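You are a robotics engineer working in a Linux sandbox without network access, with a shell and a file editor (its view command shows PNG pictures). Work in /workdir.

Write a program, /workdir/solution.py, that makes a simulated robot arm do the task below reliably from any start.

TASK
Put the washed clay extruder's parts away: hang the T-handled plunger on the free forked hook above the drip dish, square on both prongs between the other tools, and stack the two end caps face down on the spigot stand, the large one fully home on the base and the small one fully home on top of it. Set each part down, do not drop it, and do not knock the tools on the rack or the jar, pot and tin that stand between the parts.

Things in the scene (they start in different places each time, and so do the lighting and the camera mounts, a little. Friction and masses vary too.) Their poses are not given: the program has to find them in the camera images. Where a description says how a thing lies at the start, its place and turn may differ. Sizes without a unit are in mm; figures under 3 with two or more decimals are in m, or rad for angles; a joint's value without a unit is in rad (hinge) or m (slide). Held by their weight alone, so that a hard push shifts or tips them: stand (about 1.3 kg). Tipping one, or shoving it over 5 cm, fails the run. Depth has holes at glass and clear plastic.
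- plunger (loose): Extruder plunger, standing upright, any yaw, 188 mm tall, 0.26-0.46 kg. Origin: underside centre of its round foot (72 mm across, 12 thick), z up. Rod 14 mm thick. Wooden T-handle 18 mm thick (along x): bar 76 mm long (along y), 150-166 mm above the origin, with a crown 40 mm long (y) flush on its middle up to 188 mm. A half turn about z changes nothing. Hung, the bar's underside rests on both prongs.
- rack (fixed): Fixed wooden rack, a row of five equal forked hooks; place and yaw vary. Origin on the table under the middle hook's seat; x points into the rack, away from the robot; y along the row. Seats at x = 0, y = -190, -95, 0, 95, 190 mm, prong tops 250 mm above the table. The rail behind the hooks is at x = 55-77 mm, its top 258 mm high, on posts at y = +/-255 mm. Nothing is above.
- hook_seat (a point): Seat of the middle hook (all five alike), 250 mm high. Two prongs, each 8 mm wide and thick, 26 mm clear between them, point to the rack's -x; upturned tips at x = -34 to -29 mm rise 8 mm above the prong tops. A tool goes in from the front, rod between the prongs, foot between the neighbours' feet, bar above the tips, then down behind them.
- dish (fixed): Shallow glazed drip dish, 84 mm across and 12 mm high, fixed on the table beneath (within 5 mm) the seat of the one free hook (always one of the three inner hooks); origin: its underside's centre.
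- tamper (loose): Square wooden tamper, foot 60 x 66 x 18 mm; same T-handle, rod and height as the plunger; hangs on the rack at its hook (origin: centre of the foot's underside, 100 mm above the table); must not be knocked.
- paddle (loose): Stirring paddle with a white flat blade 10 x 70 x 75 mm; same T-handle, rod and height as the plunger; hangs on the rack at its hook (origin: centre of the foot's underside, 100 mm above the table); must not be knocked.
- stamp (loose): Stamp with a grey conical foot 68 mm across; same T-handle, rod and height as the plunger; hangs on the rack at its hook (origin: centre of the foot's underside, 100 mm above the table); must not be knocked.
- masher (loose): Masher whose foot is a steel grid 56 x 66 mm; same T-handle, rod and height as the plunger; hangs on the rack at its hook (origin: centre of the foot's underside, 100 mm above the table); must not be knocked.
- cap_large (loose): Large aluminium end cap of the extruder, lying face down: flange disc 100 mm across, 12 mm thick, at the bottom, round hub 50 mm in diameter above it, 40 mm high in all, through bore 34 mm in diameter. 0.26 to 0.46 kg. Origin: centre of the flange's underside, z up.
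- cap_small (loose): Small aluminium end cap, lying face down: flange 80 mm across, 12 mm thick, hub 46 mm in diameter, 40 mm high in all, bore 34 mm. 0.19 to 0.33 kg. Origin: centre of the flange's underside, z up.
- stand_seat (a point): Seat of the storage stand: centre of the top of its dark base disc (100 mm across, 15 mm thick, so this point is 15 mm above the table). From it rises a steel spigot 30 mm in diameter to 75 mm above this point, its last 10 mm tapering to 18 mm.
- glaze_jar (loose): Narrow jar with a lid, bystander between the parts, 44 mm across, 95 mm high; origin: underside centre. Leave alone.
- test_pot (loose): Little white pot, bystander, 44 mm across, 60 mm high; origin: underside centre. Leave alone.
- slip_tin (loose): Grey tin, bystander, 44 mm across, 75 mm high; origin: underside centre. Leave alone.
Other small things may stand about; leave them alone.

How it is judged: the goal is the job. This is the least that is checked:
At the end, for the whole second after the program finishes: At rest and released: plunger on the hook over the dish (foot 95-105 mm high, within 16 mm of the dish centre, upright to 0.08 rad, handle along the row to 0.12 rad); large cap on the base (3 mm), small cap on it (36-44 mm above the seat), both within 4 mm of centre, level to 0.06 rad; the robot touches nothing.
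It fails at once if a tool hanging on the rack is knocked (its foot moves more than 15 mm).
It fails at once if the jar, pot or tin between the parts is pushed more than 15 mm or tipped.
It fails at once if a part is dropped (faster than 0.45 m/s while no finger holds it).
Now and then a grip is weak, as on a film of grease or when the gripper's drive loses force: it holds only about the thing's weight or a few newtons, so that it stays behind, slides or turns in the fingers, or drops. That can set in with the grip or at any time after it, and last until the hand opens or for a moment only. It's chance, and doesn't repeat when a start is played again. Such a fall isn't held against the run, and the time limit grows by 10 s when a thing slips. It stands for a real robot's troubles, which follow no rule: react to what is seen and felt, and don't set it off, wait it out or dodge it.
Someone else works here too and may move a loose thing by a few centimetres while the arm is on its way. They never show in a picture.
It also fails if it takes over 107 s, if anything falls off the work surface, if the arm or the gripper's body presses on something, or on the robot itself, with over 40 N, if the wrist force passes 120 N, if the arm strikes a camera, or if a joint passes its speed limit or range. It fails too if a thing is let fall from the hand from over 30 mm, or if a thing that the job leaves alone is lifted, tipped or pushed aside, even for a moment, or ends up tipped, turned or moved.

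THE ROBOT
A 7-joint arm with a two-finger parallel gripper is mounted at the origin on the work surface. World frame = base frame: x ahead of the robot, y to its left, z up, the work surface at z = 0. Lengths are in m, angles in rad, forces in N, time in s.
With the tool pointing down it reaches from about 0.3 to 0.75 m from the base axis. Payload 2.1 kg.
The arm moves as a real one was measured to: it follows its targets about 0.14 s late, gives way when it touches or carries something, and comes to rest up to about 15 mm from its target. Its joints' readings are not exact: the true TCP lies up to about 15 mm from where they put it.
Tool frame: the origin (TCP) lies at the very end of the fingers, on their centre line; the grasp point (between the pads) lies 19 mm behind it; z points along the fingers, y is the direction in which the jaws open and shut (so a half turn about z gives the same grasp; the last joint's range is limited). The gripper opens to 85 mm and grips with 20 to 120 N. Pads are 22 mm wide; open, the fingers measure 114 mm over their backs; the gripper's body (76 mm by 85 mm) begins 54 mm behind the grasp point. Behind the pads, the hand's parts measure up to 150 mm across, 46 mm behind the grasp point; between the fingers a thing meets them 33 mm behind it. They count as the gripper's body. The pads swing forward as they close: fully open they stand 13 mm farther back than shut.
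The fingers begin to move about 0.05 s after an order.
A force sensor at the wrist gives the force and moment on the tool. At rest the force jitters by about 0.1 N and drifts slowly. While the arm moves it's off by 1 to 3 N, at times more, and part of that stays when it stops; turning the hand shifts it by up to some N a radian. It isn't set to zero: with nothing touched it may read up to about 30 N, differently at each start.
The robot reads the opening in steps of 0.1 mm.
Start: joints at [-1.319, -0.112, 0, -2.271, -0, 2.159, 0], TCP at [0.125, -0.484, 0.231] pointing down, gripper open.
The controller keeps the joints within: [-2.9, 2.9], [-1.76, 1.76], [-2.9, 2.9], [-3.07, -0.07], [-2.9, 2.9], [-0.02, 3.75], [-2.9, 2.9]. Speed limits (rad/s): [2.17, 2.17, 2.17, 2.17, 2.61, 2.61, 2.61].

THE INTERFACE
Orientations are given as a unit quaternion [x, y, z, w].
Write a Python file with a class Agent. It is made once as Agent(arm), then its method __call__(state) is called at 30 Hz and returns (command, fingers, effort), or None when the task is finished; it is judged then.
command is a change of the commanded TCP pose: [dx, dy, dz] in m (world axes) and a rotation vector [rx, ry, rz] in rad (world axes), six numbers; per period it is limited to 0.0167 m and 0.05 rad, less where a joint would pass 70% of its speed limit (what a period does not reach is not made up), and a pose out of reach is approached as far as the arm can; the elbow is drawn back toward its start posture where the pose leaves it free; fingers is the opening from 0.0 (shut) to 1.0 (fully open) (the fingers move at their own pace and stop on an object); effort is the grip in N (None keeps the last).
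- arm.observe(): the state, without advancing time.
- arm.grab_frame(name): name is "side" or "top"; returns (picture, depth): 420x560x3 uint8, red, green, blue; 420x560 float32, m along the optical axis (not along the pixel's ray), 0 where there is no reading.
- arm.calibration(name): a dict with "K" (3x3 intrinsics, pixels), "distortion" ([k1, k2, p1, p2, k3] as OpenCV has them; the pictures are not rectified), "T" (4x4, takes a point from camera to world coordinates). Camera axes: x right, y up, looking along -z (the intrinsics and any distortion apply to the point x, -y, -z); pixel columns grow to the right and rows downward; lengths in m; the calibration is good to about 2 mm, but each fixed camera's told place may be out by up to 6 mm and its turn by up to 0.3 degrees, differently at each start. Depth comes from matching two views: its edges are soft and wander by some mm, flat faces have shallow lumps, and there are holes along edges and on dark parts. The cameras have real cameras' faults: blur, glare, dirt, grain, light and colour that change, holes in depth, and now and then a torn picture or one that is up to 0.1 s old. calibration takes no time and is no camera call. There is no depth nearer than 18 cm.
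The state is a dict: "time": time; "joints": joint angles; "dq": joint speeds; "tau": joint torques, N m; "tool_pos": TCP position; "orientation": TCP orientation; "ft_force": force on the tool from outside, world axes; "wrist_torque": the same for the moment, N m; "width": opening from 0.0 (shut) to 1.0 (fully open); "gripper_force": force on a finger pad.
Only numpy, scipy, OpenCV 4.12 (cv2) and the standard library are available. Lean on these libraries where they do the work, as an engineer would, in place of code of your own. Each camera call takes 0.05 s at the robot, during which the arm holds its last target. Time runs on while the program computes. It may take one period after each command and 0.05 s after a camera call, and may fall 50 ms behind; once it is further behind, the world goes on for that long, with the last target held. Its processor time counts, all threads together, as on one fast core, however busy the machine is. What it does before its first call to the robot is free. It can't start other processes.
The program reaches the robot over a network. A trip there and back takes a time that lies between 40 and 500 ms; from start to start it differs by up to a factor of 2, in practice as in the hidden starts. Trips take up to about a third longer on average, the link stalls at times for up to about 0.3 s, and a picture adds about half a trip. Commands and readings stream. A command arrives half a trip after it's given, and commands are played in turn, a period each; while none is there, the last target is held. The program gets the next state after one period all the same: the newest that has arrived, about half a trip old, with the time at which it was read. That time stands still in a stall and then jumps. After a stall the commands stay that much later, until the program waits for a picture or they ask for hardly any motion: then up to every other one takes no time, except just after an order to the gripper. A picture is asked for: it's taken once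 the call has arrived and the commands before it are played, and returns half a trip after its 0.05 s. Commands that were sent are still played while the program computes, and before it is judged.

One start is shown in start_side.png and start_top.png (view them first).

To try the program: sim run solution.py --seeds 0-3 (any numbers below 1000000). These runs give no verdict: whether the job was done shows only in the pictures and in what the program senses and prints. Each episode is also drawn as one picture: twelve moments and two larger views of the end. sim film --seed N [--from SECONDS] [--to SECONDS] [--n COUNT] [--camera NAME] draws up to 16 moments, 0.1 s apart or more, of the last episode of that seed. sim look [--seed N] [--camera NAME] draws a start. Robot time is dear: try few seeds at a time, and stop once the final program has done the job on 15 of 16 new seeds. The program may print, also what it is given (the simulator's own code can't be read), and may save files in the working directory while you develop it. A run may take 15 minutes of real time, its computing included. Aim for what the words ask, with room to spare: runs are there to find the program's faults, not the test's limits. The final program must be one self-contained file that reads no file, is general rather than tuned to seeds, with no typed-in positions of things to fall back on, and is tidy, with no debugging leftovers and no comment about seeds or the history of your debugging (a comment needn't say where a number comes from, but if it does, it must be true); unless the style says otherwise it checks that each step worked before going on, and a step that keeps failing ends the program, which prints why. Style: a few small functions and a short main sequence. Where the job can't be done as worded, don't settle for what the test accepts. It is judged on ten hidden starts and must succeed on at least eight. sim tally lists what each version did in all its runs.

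View /workdir/start_side.png

View /workdir/start_top.png

```bash
cd /workdir; ls -la; sim --help; sim run --help; sim film --help; sim look --help; nproc; python3 -c "import sys,scipy,cv2,numpy;print(sys.version,scipy.__version__,numpy.__version__)"; python3 -c "import matplotlib"
```

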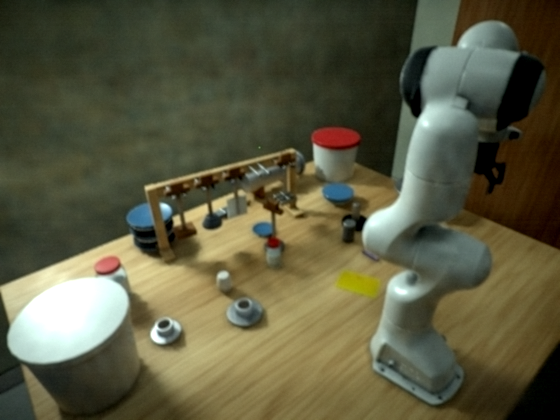

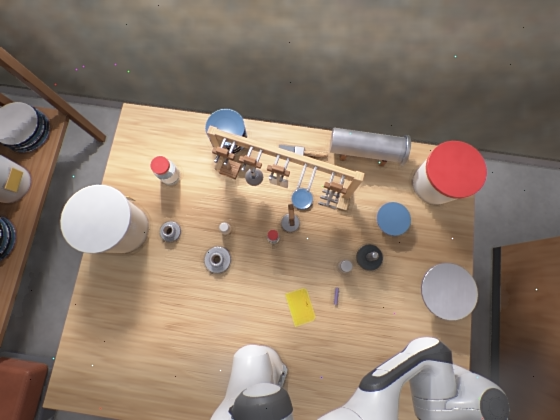

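```text
total 544
drwxr-xr-x  3 agent agent   4096 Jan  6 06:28 .
drwxr-xr-x 23 root  root    4096 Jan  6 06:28 ..
drwxr-xr-x  2 agent agent   4096 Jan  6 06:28 pics
-rw-r--r--  1 agent agent 284516 Jan  1  1970 start_side.png
-rw-r--r--  1 agent agent 255083 Jan  1  1970 start_top.png
usage: sim [-h] {run,look,film,tally} ...

positional arguments:
  {run,look,film,tally}

options:
  -h, --help            show this help message and exit
usage: sim run [-h] [--seeds SEEDS] [--film] program

positional arguments:
  program

options:
  -h, --help     show this help message and exit
  --seeds SEEDS
  --film
usage: sim film [-h] [--seed SEED] [--from START] [--to STOP] [--n N]
                [--camera CAMERA]

options:
  -h, --help       show this help message and exit
  --seed SEED
  --from START
  --to STOP
  --n N
  --camera CAMERA
usage: sim look [-h] [--seed SEED] [--camera CAMERA]

options:
  -h, --help       show this help message and exit
  --seed SEED
  --camera CAMERA
4
3.13.15 (main, Aug  5 2026, 12:25:43) [GCC 15.3.0] 1.16.1 2.3.5
Traceback (most recent call last):
  File "<string>", line 1, in <module>
    import matplotlib
ModuleNotFoundError: No module named 'matplotlib'
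```

```bash
cd /workdir; mkdir -p data; cat > cap.py <<'E'
import numpy as np, pickle, time, os
class Agent:
    def __init__(s, arm):
        s.arm=arm
    def __call__(s, st):
        a=s.arm
        d={'st':st,'cal':{n:a.calibration(n) for n in('top','side')},'top':[],'side':[]}
        print(st); print(d['cal'])
        for i in range(6):
            for n in('top','side'):
                d[n].append(a.grab_frame(n)); print(n,a.observe()['time'],end='; ')
        k=len(os.listdir('/workdir/data'))
        pickle.dump(d,open('/workdir/data/c%d_%d.pkl'%(k,os.getpid()),'wb'))
        return None
E
time sim run cap.py --seeds 0-3; ls data pics; sim tally
```

```text
seed 0: ran (5.23 s)
  peaks (forces smoothed over 0.04 s; joint_speed as a share of its limit): {'wrist_N': 0.07, 'joint_speed': 0.0}
  printed:
    {'time': 0.0, 'joints': array([-1.31900349e+00, -1.12211606e-01,  1.42500520e-05, -2.27099897e+00,
           -8.60098333e-08,  2.15909589e+00,  6.05569927e-06]), 'dq': array([-0.00083289, -0.00018759, -0.00075553, -0.00026188,  0.00031909,
            0.00136193,  0.00036129]), 'tau': array([-3.24037405e-02, -2.61136197e+01, -9.15763441e-02,  2.23318792e+01,
            5.71296581e-01,  2.42405162e+00,  2.27912396e-03]), 'tool_pos': array([ 0.12456578, -0.48418826,  0.23152134]), 'orientation': array([ 7.90300110e-01, -6.12719930e-01,  1.21401279e-04,  9.51760784e-05]), 'ft_force': array([ 2.57986214,  4.76134877, -7.96268282]), 'wrist_torque': array([ 0.15787991, -0.01397099,  0.04129002]), 'gripper_force': 0.0, 'width': 0.9998360655737705}
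    {'top': {'K': array([[341.8625 ,   0.     , 283.56   ],
           [  0.     , 341.38125, 212.11625],
           [  0.     ,   0.     ,   1.     ]]), 'distortion': array([-0.05513,  0.06234, -0.00062,  0.00087, -0.02063]), 'T': array([[-0.00729211,  0.98221531, -0.18761639,  0.31196419],
           [-0.99997196, -0.00684248,  0.00304409, -0.02298831],
           [ 0.00170619,  0.18763332,  0.98223766,  1.28247105],
           [ 0.        ,  0.        ,  0.        ,  1.        ]])}, 'side': {'K': array([[383.55333333,   0.        , 279.5       ],
           [  0.        , 383.55333333, 209.5       ],
           [  0.        ,   0.        ,   1.        ]]), 'distortion': array([-0.05,  0.06,  0.  ,  0.  ,  0.  ]), 'T': array([[-0.59998827,  0.42249567, -0.67934636, -0.30240992],
           [-0.79989145, -0.30227145,  0.5184647 ,  0.60751504],
           [ 0.01370208,  0.85447608,  0.51931   ,  0.78883891],
           [ 0.        ,  0.        ,  0.        ,  1.        ]])}}
    top 0.225; side 0.5667; top 0.875; side 1.2; top 1.5167; side 1.8667; top 2.225; side 2.5417; top 2.8333; side 3.1583; top 3.525; side 3.8417; 
seed 1: ran (5.19 s)
  peaks (forces smoothed over 0.04 s; joint_speed as a share of its limit): {'wrist_N': 0.07, 'joint_speed': 0.0}
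  printed:
    {'time': 0.0, 'joints': array([-1.31899946e+00, -1.12207916e-01,  8.63500228e-06, -2.27100298e+00,
            1.05137381e-06,  2.15910654e+00, -1.90260033e-06]), 'dq': array([-0.0007093 ,  0.0001263 ,  0.00085701,  0.00046931,  0.00042518,
            0.00072037,  0.00060344]), 'tau': array([-2.79664005e-02, -2.60806017e+01, -7.57033763e-02,  2.23711835e+01,
            6.00708617e-01,  2.43673285e+00,  1.76215050e-03]), 'tool_pos': array([ 0.12456552, -0.48418926,  0.23151862]), 'orientation': array([ 7.90301878e-01, -6.12717648e-01,  1.23049899e-04,  9.54586926e-05]), 'ft_force': array([ 0.65457709, -4.67969532, -2.05707797]), 'wrist_torque': array([ 0.01135906, -0.0116123 ,  0.01635846]), 'gripper_force': 0.0, 'width': 0.9998360655737705}
    {'top': {'K': array([[341.8625 ,   0.     , 283.56   ],
           [  0.     , 341.38125, 212.11625],
           [  0.     ,   0.     ,   1.     ]]), 'distortion': array([-0.05513,  0.06234, -0.00062,  0.00087, -0.02063]), 'T': array([[-1.98025038e-02,  9.80456690e-01, -1.95735892e-01,
             2.94458170e-01],
           [-9.99792851e-01, -2.03399308e-02, -7.35784563e-04,
            -1.24157570e-02],
           [-4.70265940e-03,  1.95680775e-01,  9.80656372e-01,
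             1.30353045e+00],
           [ 0.00000000e+00,  0.00000000e+00,  0.00000000e+00,
             1.00000000e+00]])}, 'side': {'K': array([[383.55333333,   0.        , 279.5       ],
           [  0.        , 383.55333333, 209.5       ],
           [  0.        ,   0.        ,   1.        ]]), 'distortion': array([-0.05,  0.06,  0.  ,  0.  ,  0.  ]), 'T': array([[-0.61879335,  0.40338893, -0.67407134, -0.30284322],
           [-0.78531576, -0.33878285,  0.51817501,  0.62184394],
           [-0.01933775,  0.85000209,  0.52642426,  0.80325725],
           [ 0.        ,  0.        ,  0.        ,  1.        ]])}}
    top 0.2333; side 0.5167; top 0.8167; side 1.125; top 1.4667; side 1.7833; top 2.1083; side 2.45; top 2.8; side 3.125; top 3.475; side 3.7917; 
seed 2: ran (4.52 s)
  peaks (forces smoothed over 0.04 s; joint_speed as a share of its limit): {'wrist_N': 0.07, 'joint_speed': 0.0}
  printed:
    {'time': 0.0, 'joints': array([-1.31899405e+00, -1.12207778e-01,  1.12245632e-05, -2.27099935e+00,
           -3.32915697e-06,  2.15910977e+00,  7.80695638e-07]), 'dq': array([ 0.00053919,  0.00046353,  0.00045097, -0.00087806,  0.00032085,
            0.00028911,  0.00034217]), 'tau': array([ -0.0329994 , -26.1109085 ,  -0.12505142,  22.33151906,
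             0.58034222,   2.42629251,  -0.03343509]), 'tool_pos': array([ 0.12456918, -0.48419083,  0.23152048]), 'orientation': array([ 7.90304249e-01, -6.12714590e-01,  1.24502335e-04,  9.90728744e-05]), 'ft_force': array([-0.19465218, -1.66768774, -6.87076665]), 'wrist_torque': array([ 0.03075134, -0.10171628,  0.02271852]), 'gripper_force': 0.0, 'width': 0.9998360655737705}
    {'top': {'K': array([[341.8625 ,   0.     , 283.56   ],
           [  0.     , 341.38125, 212.11625],
           [  0.     ,   0.     ,   1.     ]]), 'distortion': array([-0.05513,  0.06234, -0.00062,  0.00087, -0.02063]), 'T': array([[ 0.01435732,  0.98144058, -0.19122826,  0.30588757],
           [-0.99950899,  0.01941373,  0.02459447,  0.00453955],
           [ 0.02785046,  0.19078125,  0.98123742,  1.30883985],
           [ 0.        ,  0.        ,  0.        ,  1.        ]])}, 'side': {'K': array([[383.55333333,   0.        , 279.5       ],
           [  0.        , 383.55333333, 209.5       ],
           [  0.        ,   0.        ,   1.        ]]), 'distortion': array([-0.05,  0.06,  0.  ,  0.  ,  0.  ]), 'T': array([[-0.60911422,  0.4198656 , -0.67282445, -0.30656978],
           [-0.79307517, -0.3188189 ,  0.51902435,  0.62577519],
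           [ 0.00341132,  0.84974548,  0.52718211,  0.8250139 ],
           [ 0.        ,  0.        ,  0.        ,  1.        ]])}}
    top 0.2583; side 0.5083; top 0.7583; side 1.0333; top 1.2917; side 1.55; top 1.825; side 2.0667; top 2.35; side 2.625; top 2.8583; side 3.15; 
seed 3: ran (5.28 s)
  peaks (forces smoothed over 0.04 s; joint_speed as a share of its limit): {'wrist_N': 0.07, 'joint_speed': 0.0}
  printed:
    {'time': 0.0, 'joints': array([-1.31899795e+00, -1.12208503e-01,  7.20310682e-06, -2.27099980e+00,
            6.47036249e-06,  2.15910441e+00,  2.05030635e-06]), 'dq': array([ 9.80020949e-05,  6.30339449e-04, -2.22344351e-04, -6.81268305e-04,
           -8.86382316e-05, -4.35454639e-04,  2.31950909e-04]), 'tau': array([ 5.22502341e-04, -2.60968087e+01, -1.07813077e-01,  2.23013653e+01,
            5.79483812e-01,  2.44545700e+00,  8.65315329e-03]), 'tool_pos': array([ 0.12456675, -0.48418979,  0.23152016]), 'orientation': array([ 7.90299774e-01, -6.12720362e-01,  1.25128402e-04,  9.41159690e-05]), 'ft_force': array([2.2901182 , 0.08824132, 0.40420889]), 'wrist_torque': array([-0.00396687, -0.03234939,  0.0143365 ]), 'gripper_force': 0.0, 'width': 0.9998360655737705}
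    {'top': {'K': array([[341.8625 ,   0.     , 283.56   ],
           [  0.     , 341.38125, 212.11625],
           [  0.     ,   0.     ,   1.     ]]), 'distortion': array([-0.05513,  0.06234, -0.00062,  0.00087, -0.02063]), 'T': array([[ 0.02313043,  0.98663423, -0.1613006 ,  0.31891728],
           [-0.99971127,  0.02177653, -0.01015666, -0.0122587 ],
           [-0.00650834,  0.16148895,  0.98685306,  1.30975019],
           [ 0.        ,  0.        ,  0.        ,  1.        ]])}, 'side': {'K': array([[383.55333333,   0.        , 279.5       ],
           [  0.        , 383.55333333, 209.5       ],
           [  0.        ,   0.        ,   1.        ]]), 'distortion': array([-0.05,  0.06,  0.  ,  0.  ,  0.  ]), 'T': array([[-0.61522831,  0.39886703, -0.67999942, -0.32286348],
           [-0.78825978, -0.29826567,  0.5382231 ,  0.63136938],
           [ 0.01185897,  0.86714629,  0.49791233,  0.78953446],
           [ 0.        ,  0.        ,  0.        ,  1.        ]])}}
    top 0.2333; side 0.5333; top 0.8833; side 1.25; top 1.55; side 1.875; top 2.225; side 2.5917; top 2.9083; side 3.2667; top 3.575; side 3.8917; 
4 run
data:
c0_897.pkl
c1_891.pkl
c2_896.pkl
c3_892.pkl

pics:
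version 1, cap.py: 4 runs, on seeds 0-3; peak wrist force 0 N, highest fall 0 mm, largest shift of a thing to be left alone 0 mm
The program as it stands hasn't run.

real	0m19.406s
user	0m0.022s
sys	0m0.011s
```

```bash
cd /workdir; cat > v.py <<'E'
import numpy as np,cv2,pickle,glob,sys
def cloud(depth,c):
    h,w=depth.shape
    uv=np.stack(np.meshgrid(np.arange(w),np.arange(h)),-1).reshape(-1,1,2).astype(np.float64)
    n=cv2.undistortPoints(uv,c['K'],c['distortion']).reshape(h,w,2)
    p=np.stack([n[...,0]*depth,-n[...,1]*depth,-depth],-1)
    return p@c['T'][:3,:3].T+c['T'][:3,3]
if __name__=='__main__':
  for i,f in enumerate(sorted(glob.glob('data/c*.pkl'))):
    d=pickle.load(open(f,'rb'))
    rows=[]
    for n,(x0,x1,y0,y1) in (('top',(140,420,110,310)),('side',(120,400,140,360))):
        im,de=d[n][0]
        P=cloud(de,d['cal'][n]); z=P[...,2]
        zc=cv2.applyColorMap(np.clip((z+.02)/.3*255,0,255).astype(np.uint8),cv2.COLORMAP_TURBO); zc[de==0]=0
        r=np.hstack([im[y0:y1,x0:x1,::-1],zc[y0:y1,x0:x1]])
        rows.append(cv2.resize(r,None,fx=3.5,fy=3.5,interpolation=cv2.INTER_CUBIC))
    cv2.imwrite('pics/v%d.png'%i,np.vstack(rows))
E
python3 v.py; ls pics
```

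View /workdir/pics/v0.png

View /workdir/pics/v1.png

View /workdir/pics/v2.png

View /workdir/pics/v3.png

```text
v0.png
v1.png
v2.png
v3.png
```

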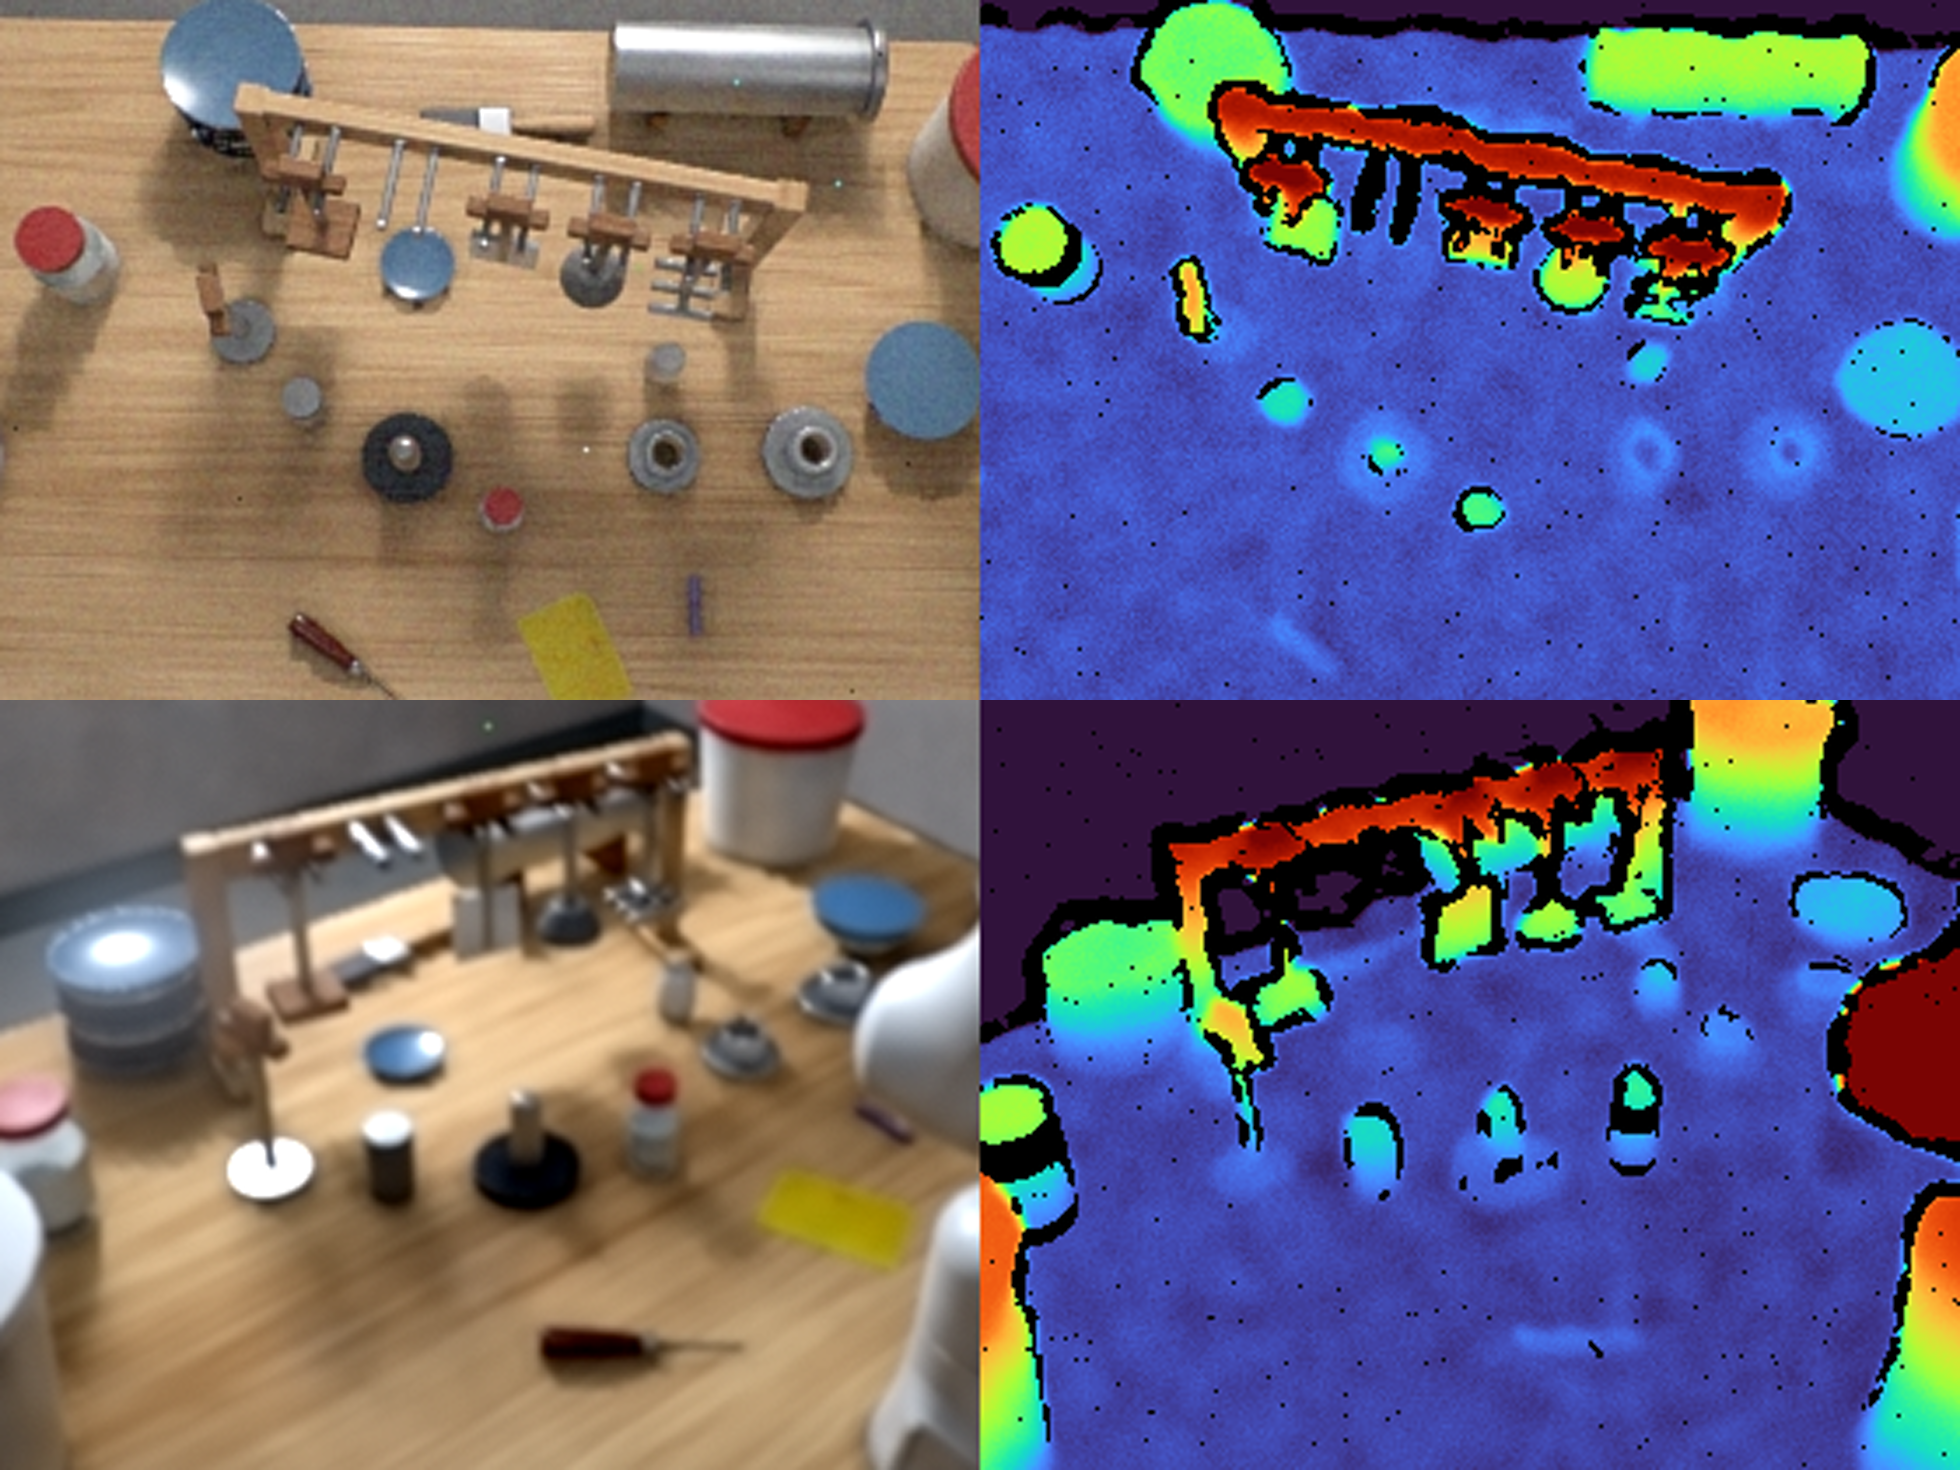

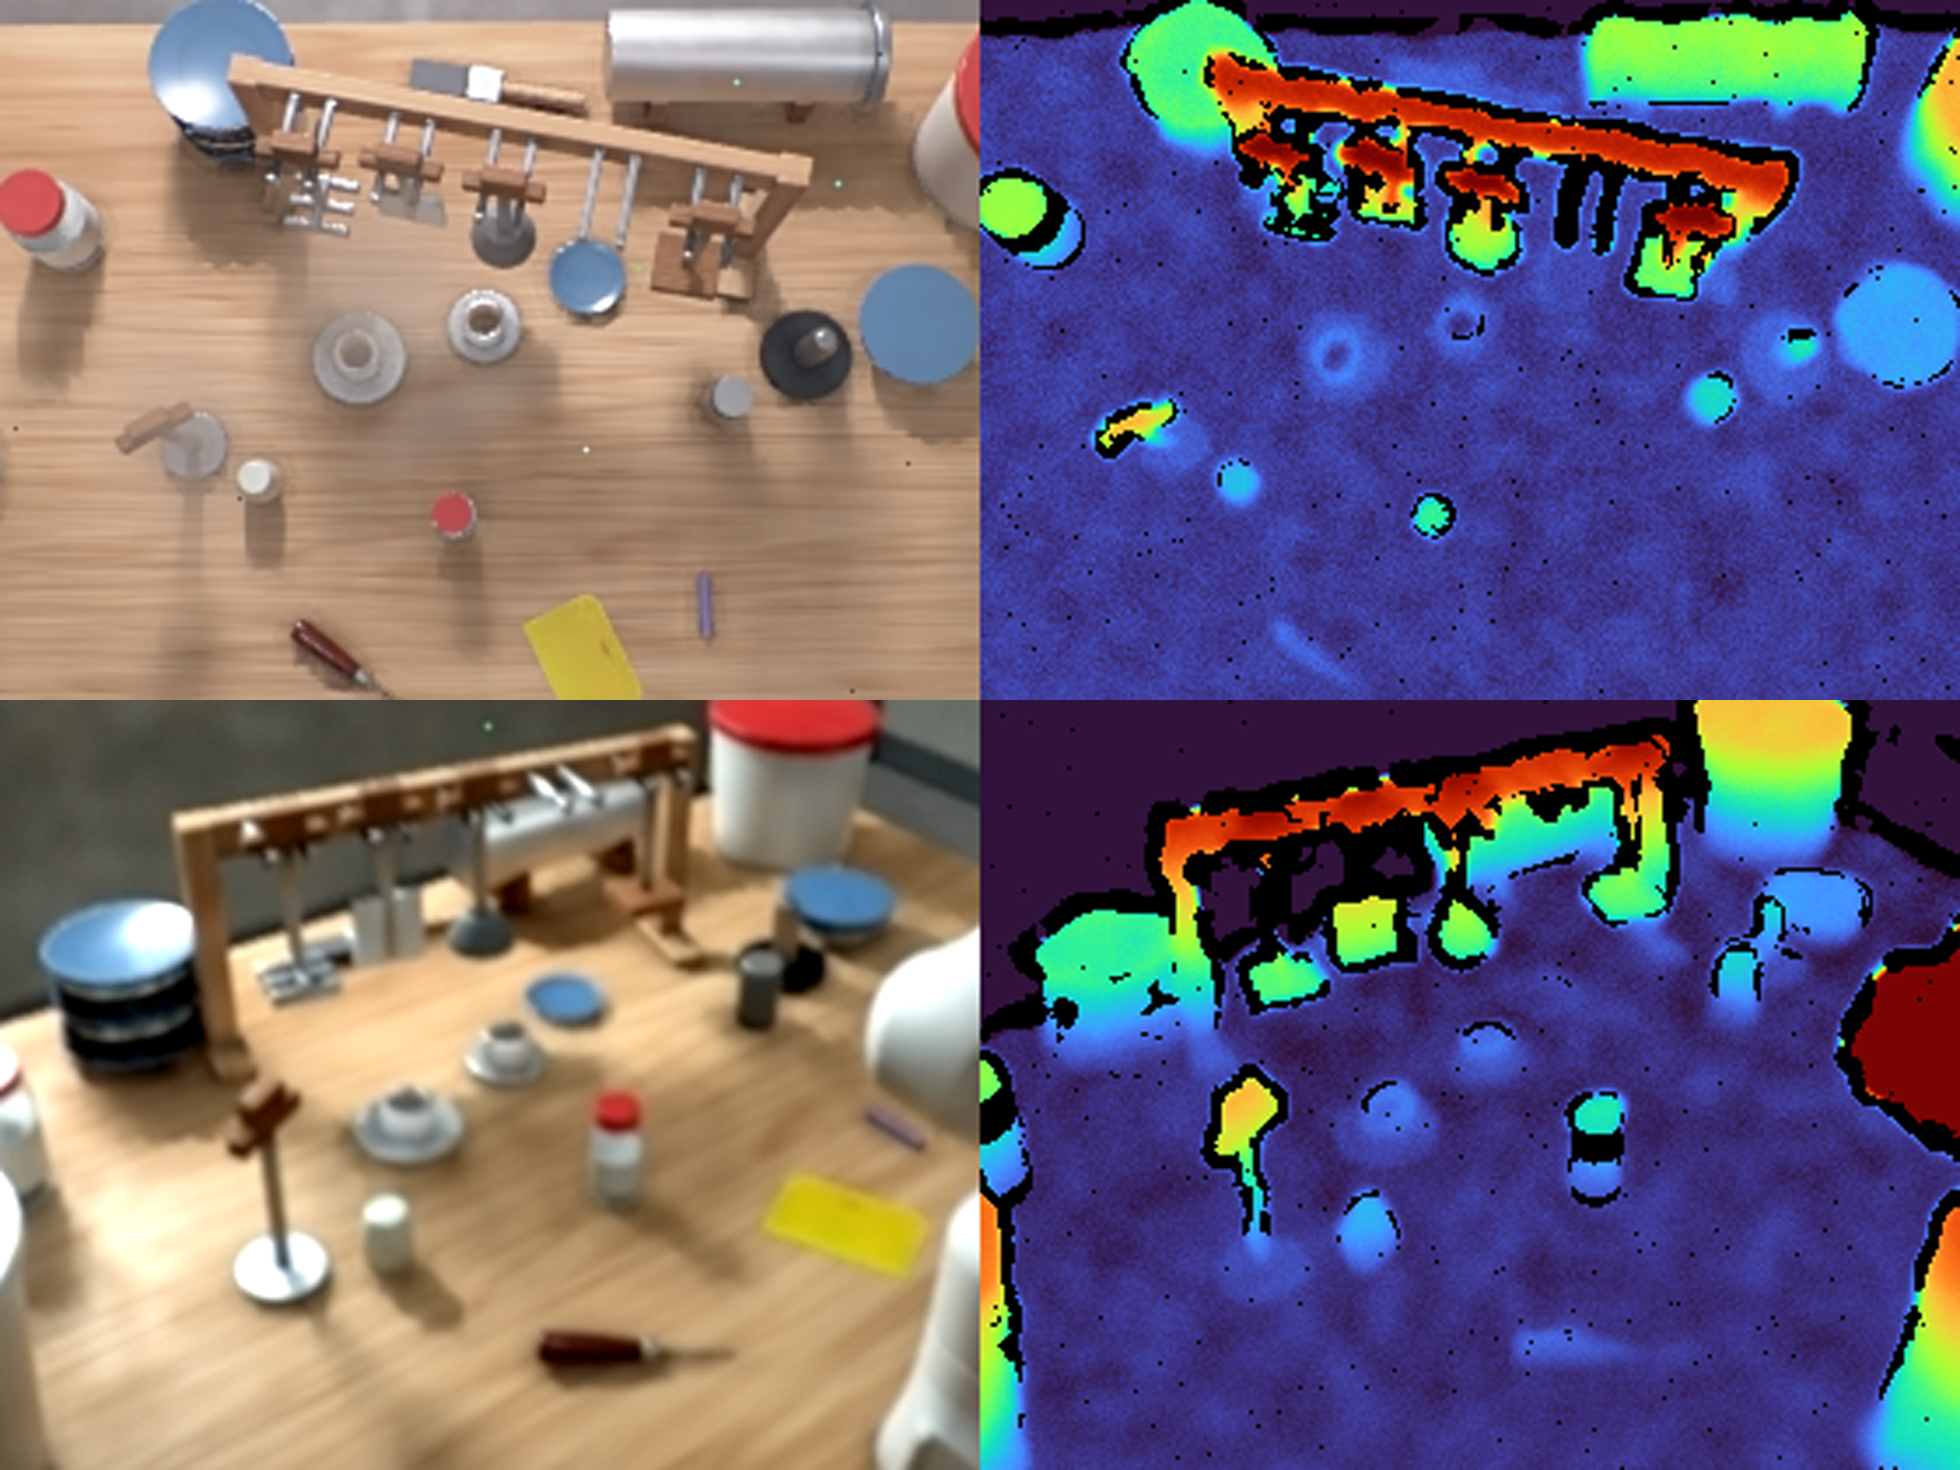

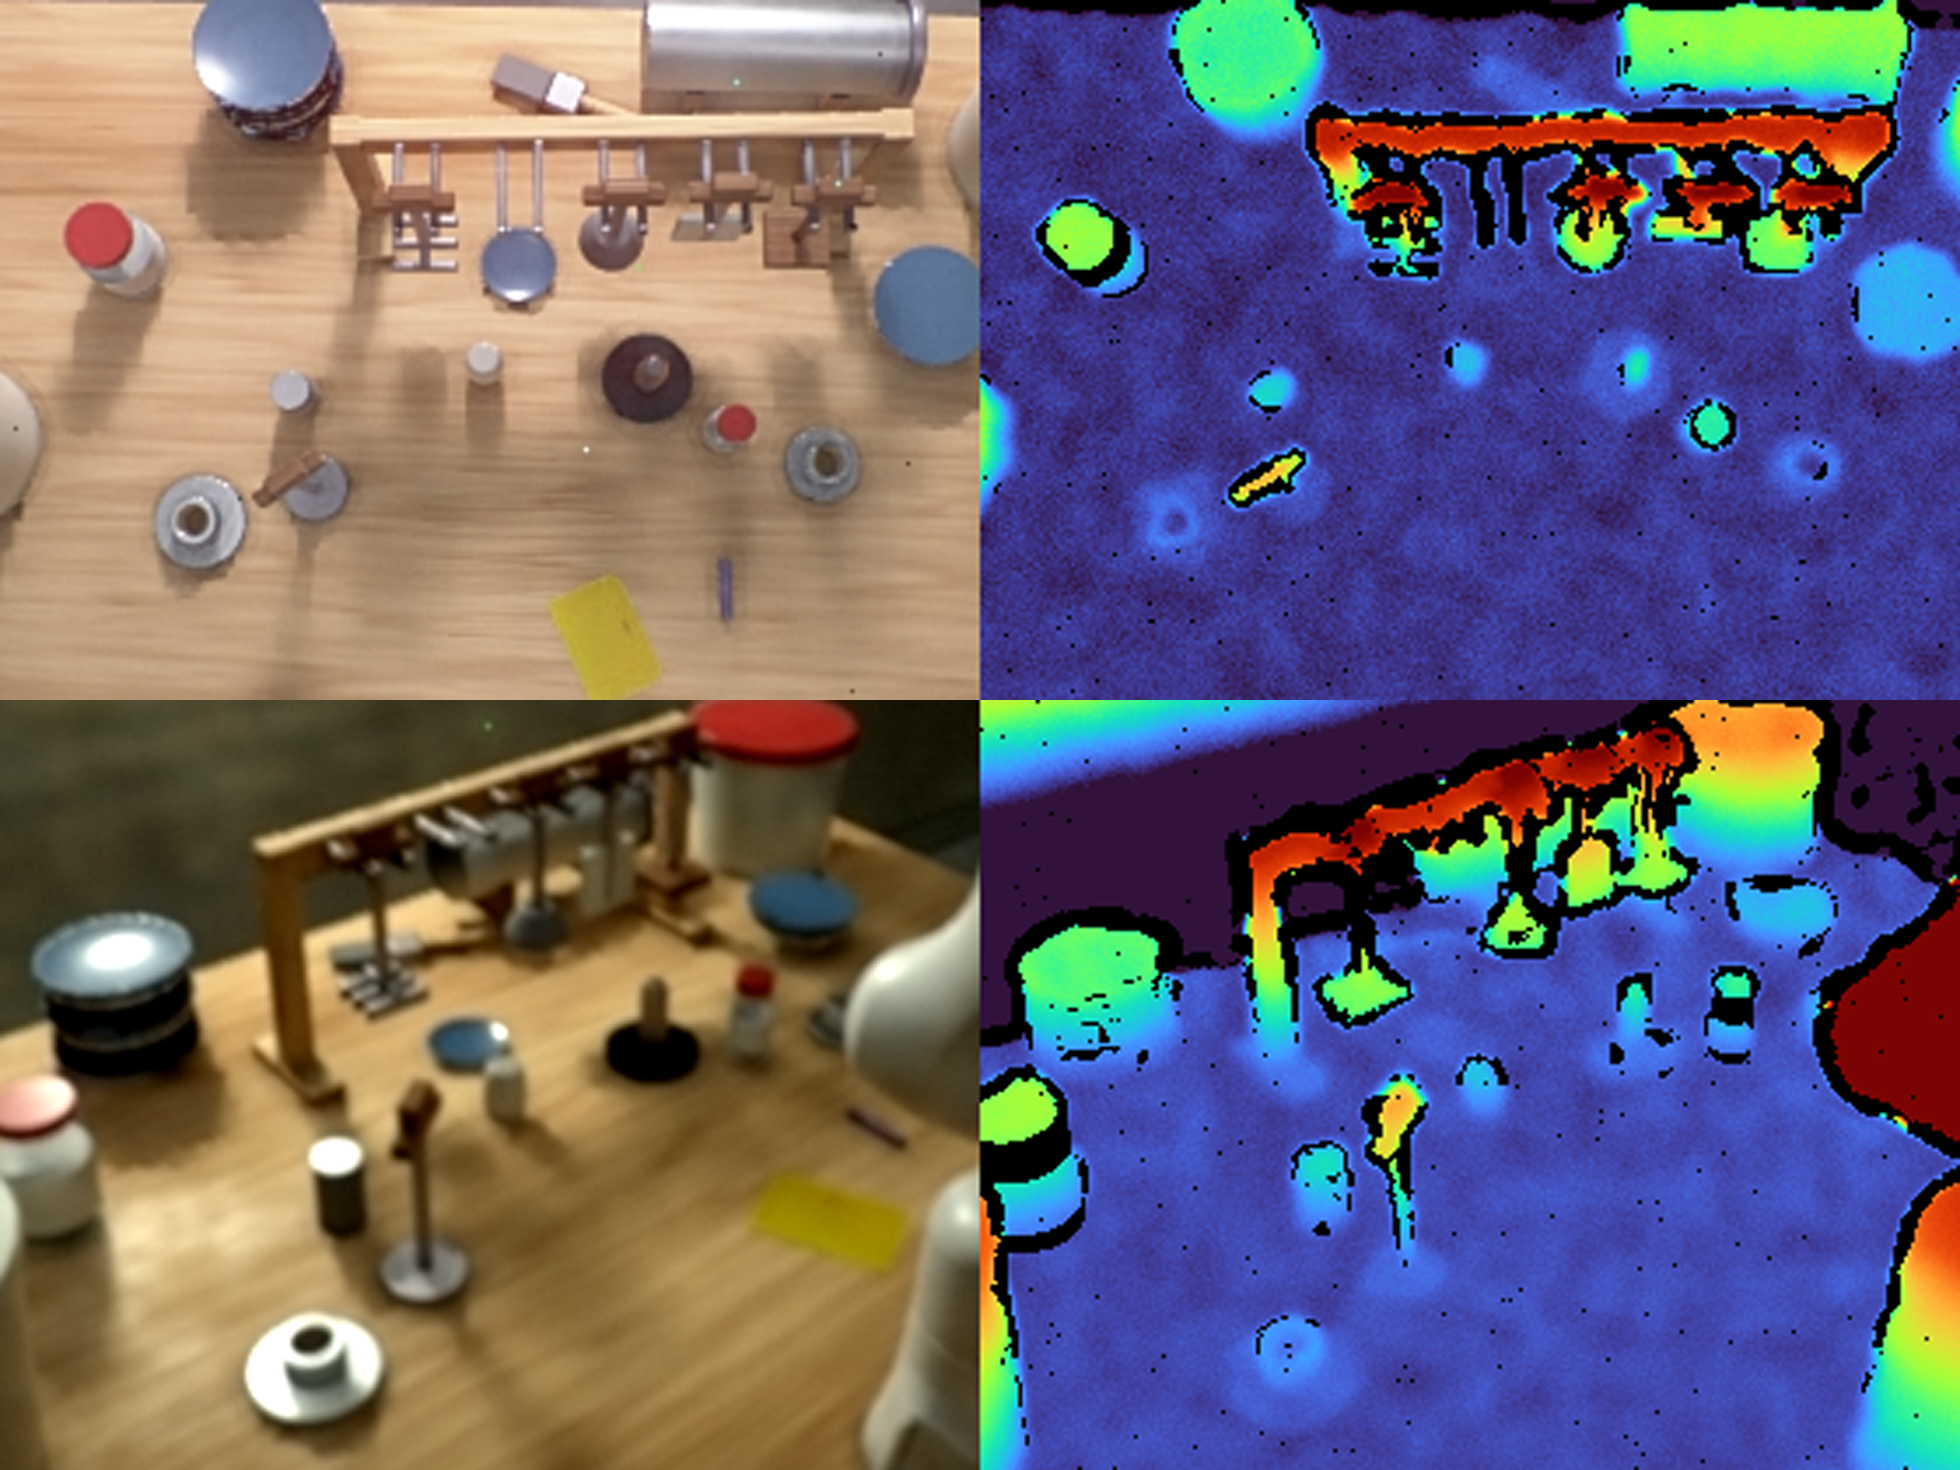

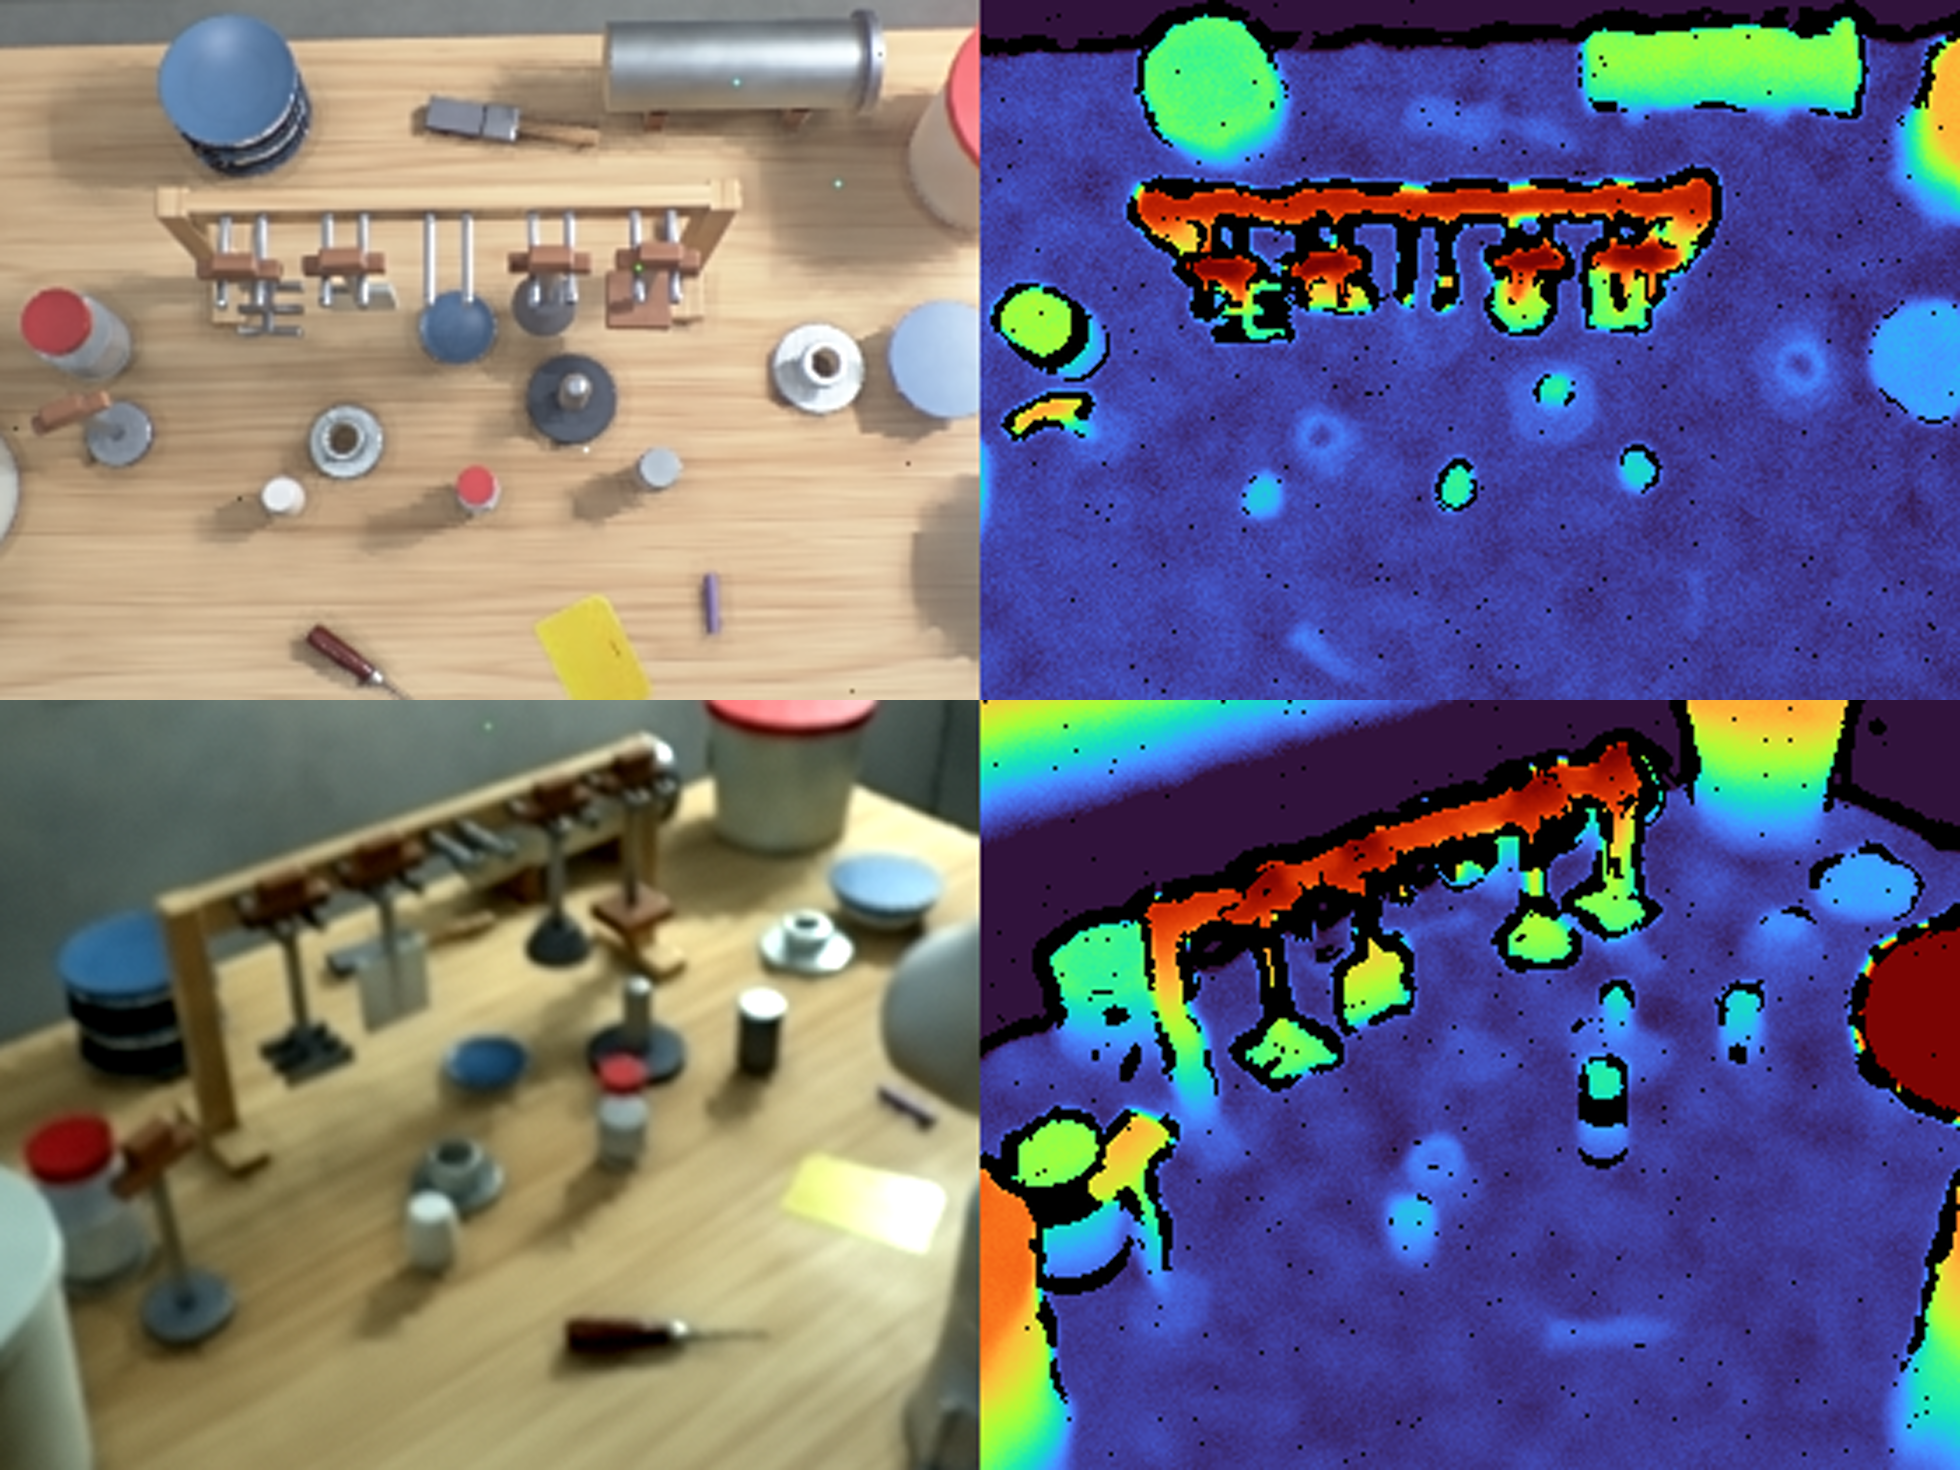

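```bash
cd /workdir; cat > exp1.py <<'E'
import numpy as np, pickle, os
from scipy.spatial.transform import Rotation as R
def down(yaw,tilt=0): return R.from_euler('z',yaw)*R.from_euler('y',tilt)*R.from_euler('x',np.pi)
class Agent:
    def __init__(s, arm):
        s.arm=arm; s.g=None; s.log=[]; s.fr=[]; s.f=1.
    def __call__(s, st):
        s.st=st
        if s.g is None:
            s.p=st['tool_pos'].copy(); s.r=R.from_quat(st['orientation']); s.g=s.main()
        c=next(s.g,None)
        s.log.append((st,s.p.copy(),s.r.as_quat(),s.f))
        if c is None:
            pickle.dump(dict(log=s.log,fr=s.fr,cal={n:s.arm.calibration(n) for n in('top','side')}),open('/workdir/data/e1_%d.pkl'%os.getpid(),'wb')); return None
        return c,s.f,40
    def mv(s,p,r,v=.3):
        p0,r0=s.p.copy(),s.r; d=np.array(p)-p0; w=(r*r0.inv()).as_rotvec()
        n=int(30*max(1.57*np.linalg.norm(d)/v,1.57*np.linalg.norm(w)/1.2,.4))
        u=.5-.5*np.cos(np.pi*np.arange(n+1)/n)
        for a in np.diff(u):
            s.p=s.p+a*d; s.r=R.from_rotvec(a*w)*s.r
            yield np.r_[a*d,a*w]
    def wait(s,t):
        for i in range(int(t*30)): yield np.zeros(6)
    def snap(s):
        yield from s.wait(.8)
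        st=s.st
        print(st['time'],np.round((st['tool_pos']-s.p)*1e3,1),np.round((R.from_quat(st['orientation'])*s.r.inv()).as_rotvec(),3),np.round(st['ft_force'],1),np.round(st['joints'],2))
        s.fr.append((st,s.arm.grab_frame('top'),s.arm.grab_frame('side')))
    def main(s):
        yield from s.snap()
        yield from s.mv([.35,-.35,.3],down(-.8))
        for p,yaw,tilt,f in [([.45,-.35,.15],0,0,1),([.42,-.15,.15],0,0,1),([.42,-.15,.15],-1.57,0,1),([.42,0,.15],0,0,0),([.42,0,.15],0,-.6,0),([.42,0,.15],0,-.6,1),([.42,.0,.15],-1.57,-.5,1),([.42,.0,.15],-1.57,.5,1),([.42,.05,.3],0,0,1),([.45,.3,.3],0,0,1),([.5,0,.35],0,0,1)]:
            s.f=f
            yield from s.mv(p,down(yaw,tilt)); yield from s.snap()
        for k in range(3):
            for sg in(1,-1):
                for i in range(60):
                    d=np.zeros(6); d[k]=sg*.0004; s.p=s.p+d[:3]; yield d
E
sim run exp1.py --seeds 0; ls data pics
```

```text
seed 0: ran (49.03 s, 0.23 s of it while the program computed)
  peaks (forces smoothed over 0.04 s; joint_speed as a share of its limit): {'wrist_N': 2.14, 'joint_speed': 0.7}
  printed:
    0.7167 [-0. -0.  0.] [-0. -0. -0.] [ 2.6  4.8 -7.9] [-1.32 -0.11  0.   -2.27 -0.    2.16  0.  ]
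    4.5917 [-1.8  4.7 -3.2] [ 0.009 -0.002 -0.017] [ 0.8  4.  -8.2] [-0.83  0.19  0.18 -2.13 -0.03  2.31 -0.62]
    7.1333 [ 2.2 -3.7 -3.8] [0.001 0.016 0.015] [ 0.2  4.  -7.9] [-0.55 -0.12  0.21 -2.52  0.03  2.39 -0.38]
    10.6167 [ 2.7 -2.4 -3.5] [0.007 0.013 0.016] [ 2.9  4.7 -7.9] [-0.5  -0.12  0.16 -2.52  0.03  2.39  1.19]
    14.1417 [ 5.   0.4 -5.8] [ 0.004  0.02  -0.017] [ 0.6  4.  -8.3] [-0.09 -0.18  0.09 -2.59  0.03  2.4  -0.01]
    16.3667 [ 2.8  0.5 -7.6] [ 0.002  0.064 -0.005] [ 0.8  3.7 -8.6] [ 0.06 -0.32  0.04 -3.05  0.32  3.27 -0.22]
    18.2333 [ 2.8  0.4 -7.5] [ 0.002  0.064 -0.005] [ 0.8  3.6 -8.7] [ 0.06 -0.32  0.04 -3.05  0.32  3.27 -0.22]
    21.6917 [-1.1 -5.7  2.2] [ 0.009 -0.003  0.042] [ 2.6  4.8 -8.6] [-1.11 -0.66  1.38 -2.6   0.23  2.35  1.55]
    24.5 [-4.1 -2.3 -2.6] [ 0.017 -0.025  0.015] [ 2.6  4.3 -7.2] [-0.6  -0.13  0.34 -2.55  0.68  2.17  0.82]
    28.3 [ 5.1  3.3 -6.3] [0.032 0.044 0.011] [ 0.5  4.2 -7.9] [-0.08 -0.36  0.17 -2.34  0.1   1.94  0.02]
    31.2417 [-1.  -0.1 -3.5] [0.038 0.042 0.036] [ 0.9  4.  -8.2] [ 0.28 -0.04  0.28 -2.01  0.07  1.95  0.5 ]
    34.625 [ 3.   6.5 -6.2] [0.034 0.039 0.016] [ 0.5  3.8 -7.7] [ 0.13 -0.15 -0.12 -2.01  0.02  1.82 -0.02]
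seed 0 drawn, picture: /workdir/pics/film_5_0.png
1 run
data:
c0_897.pkl
c1_891.pkl
c2_896.pkl
c3_892.pkl
e1_3451.pkl

pics:
film_5_0.png
v0.png
v1.png
v2.png
v3.png
```

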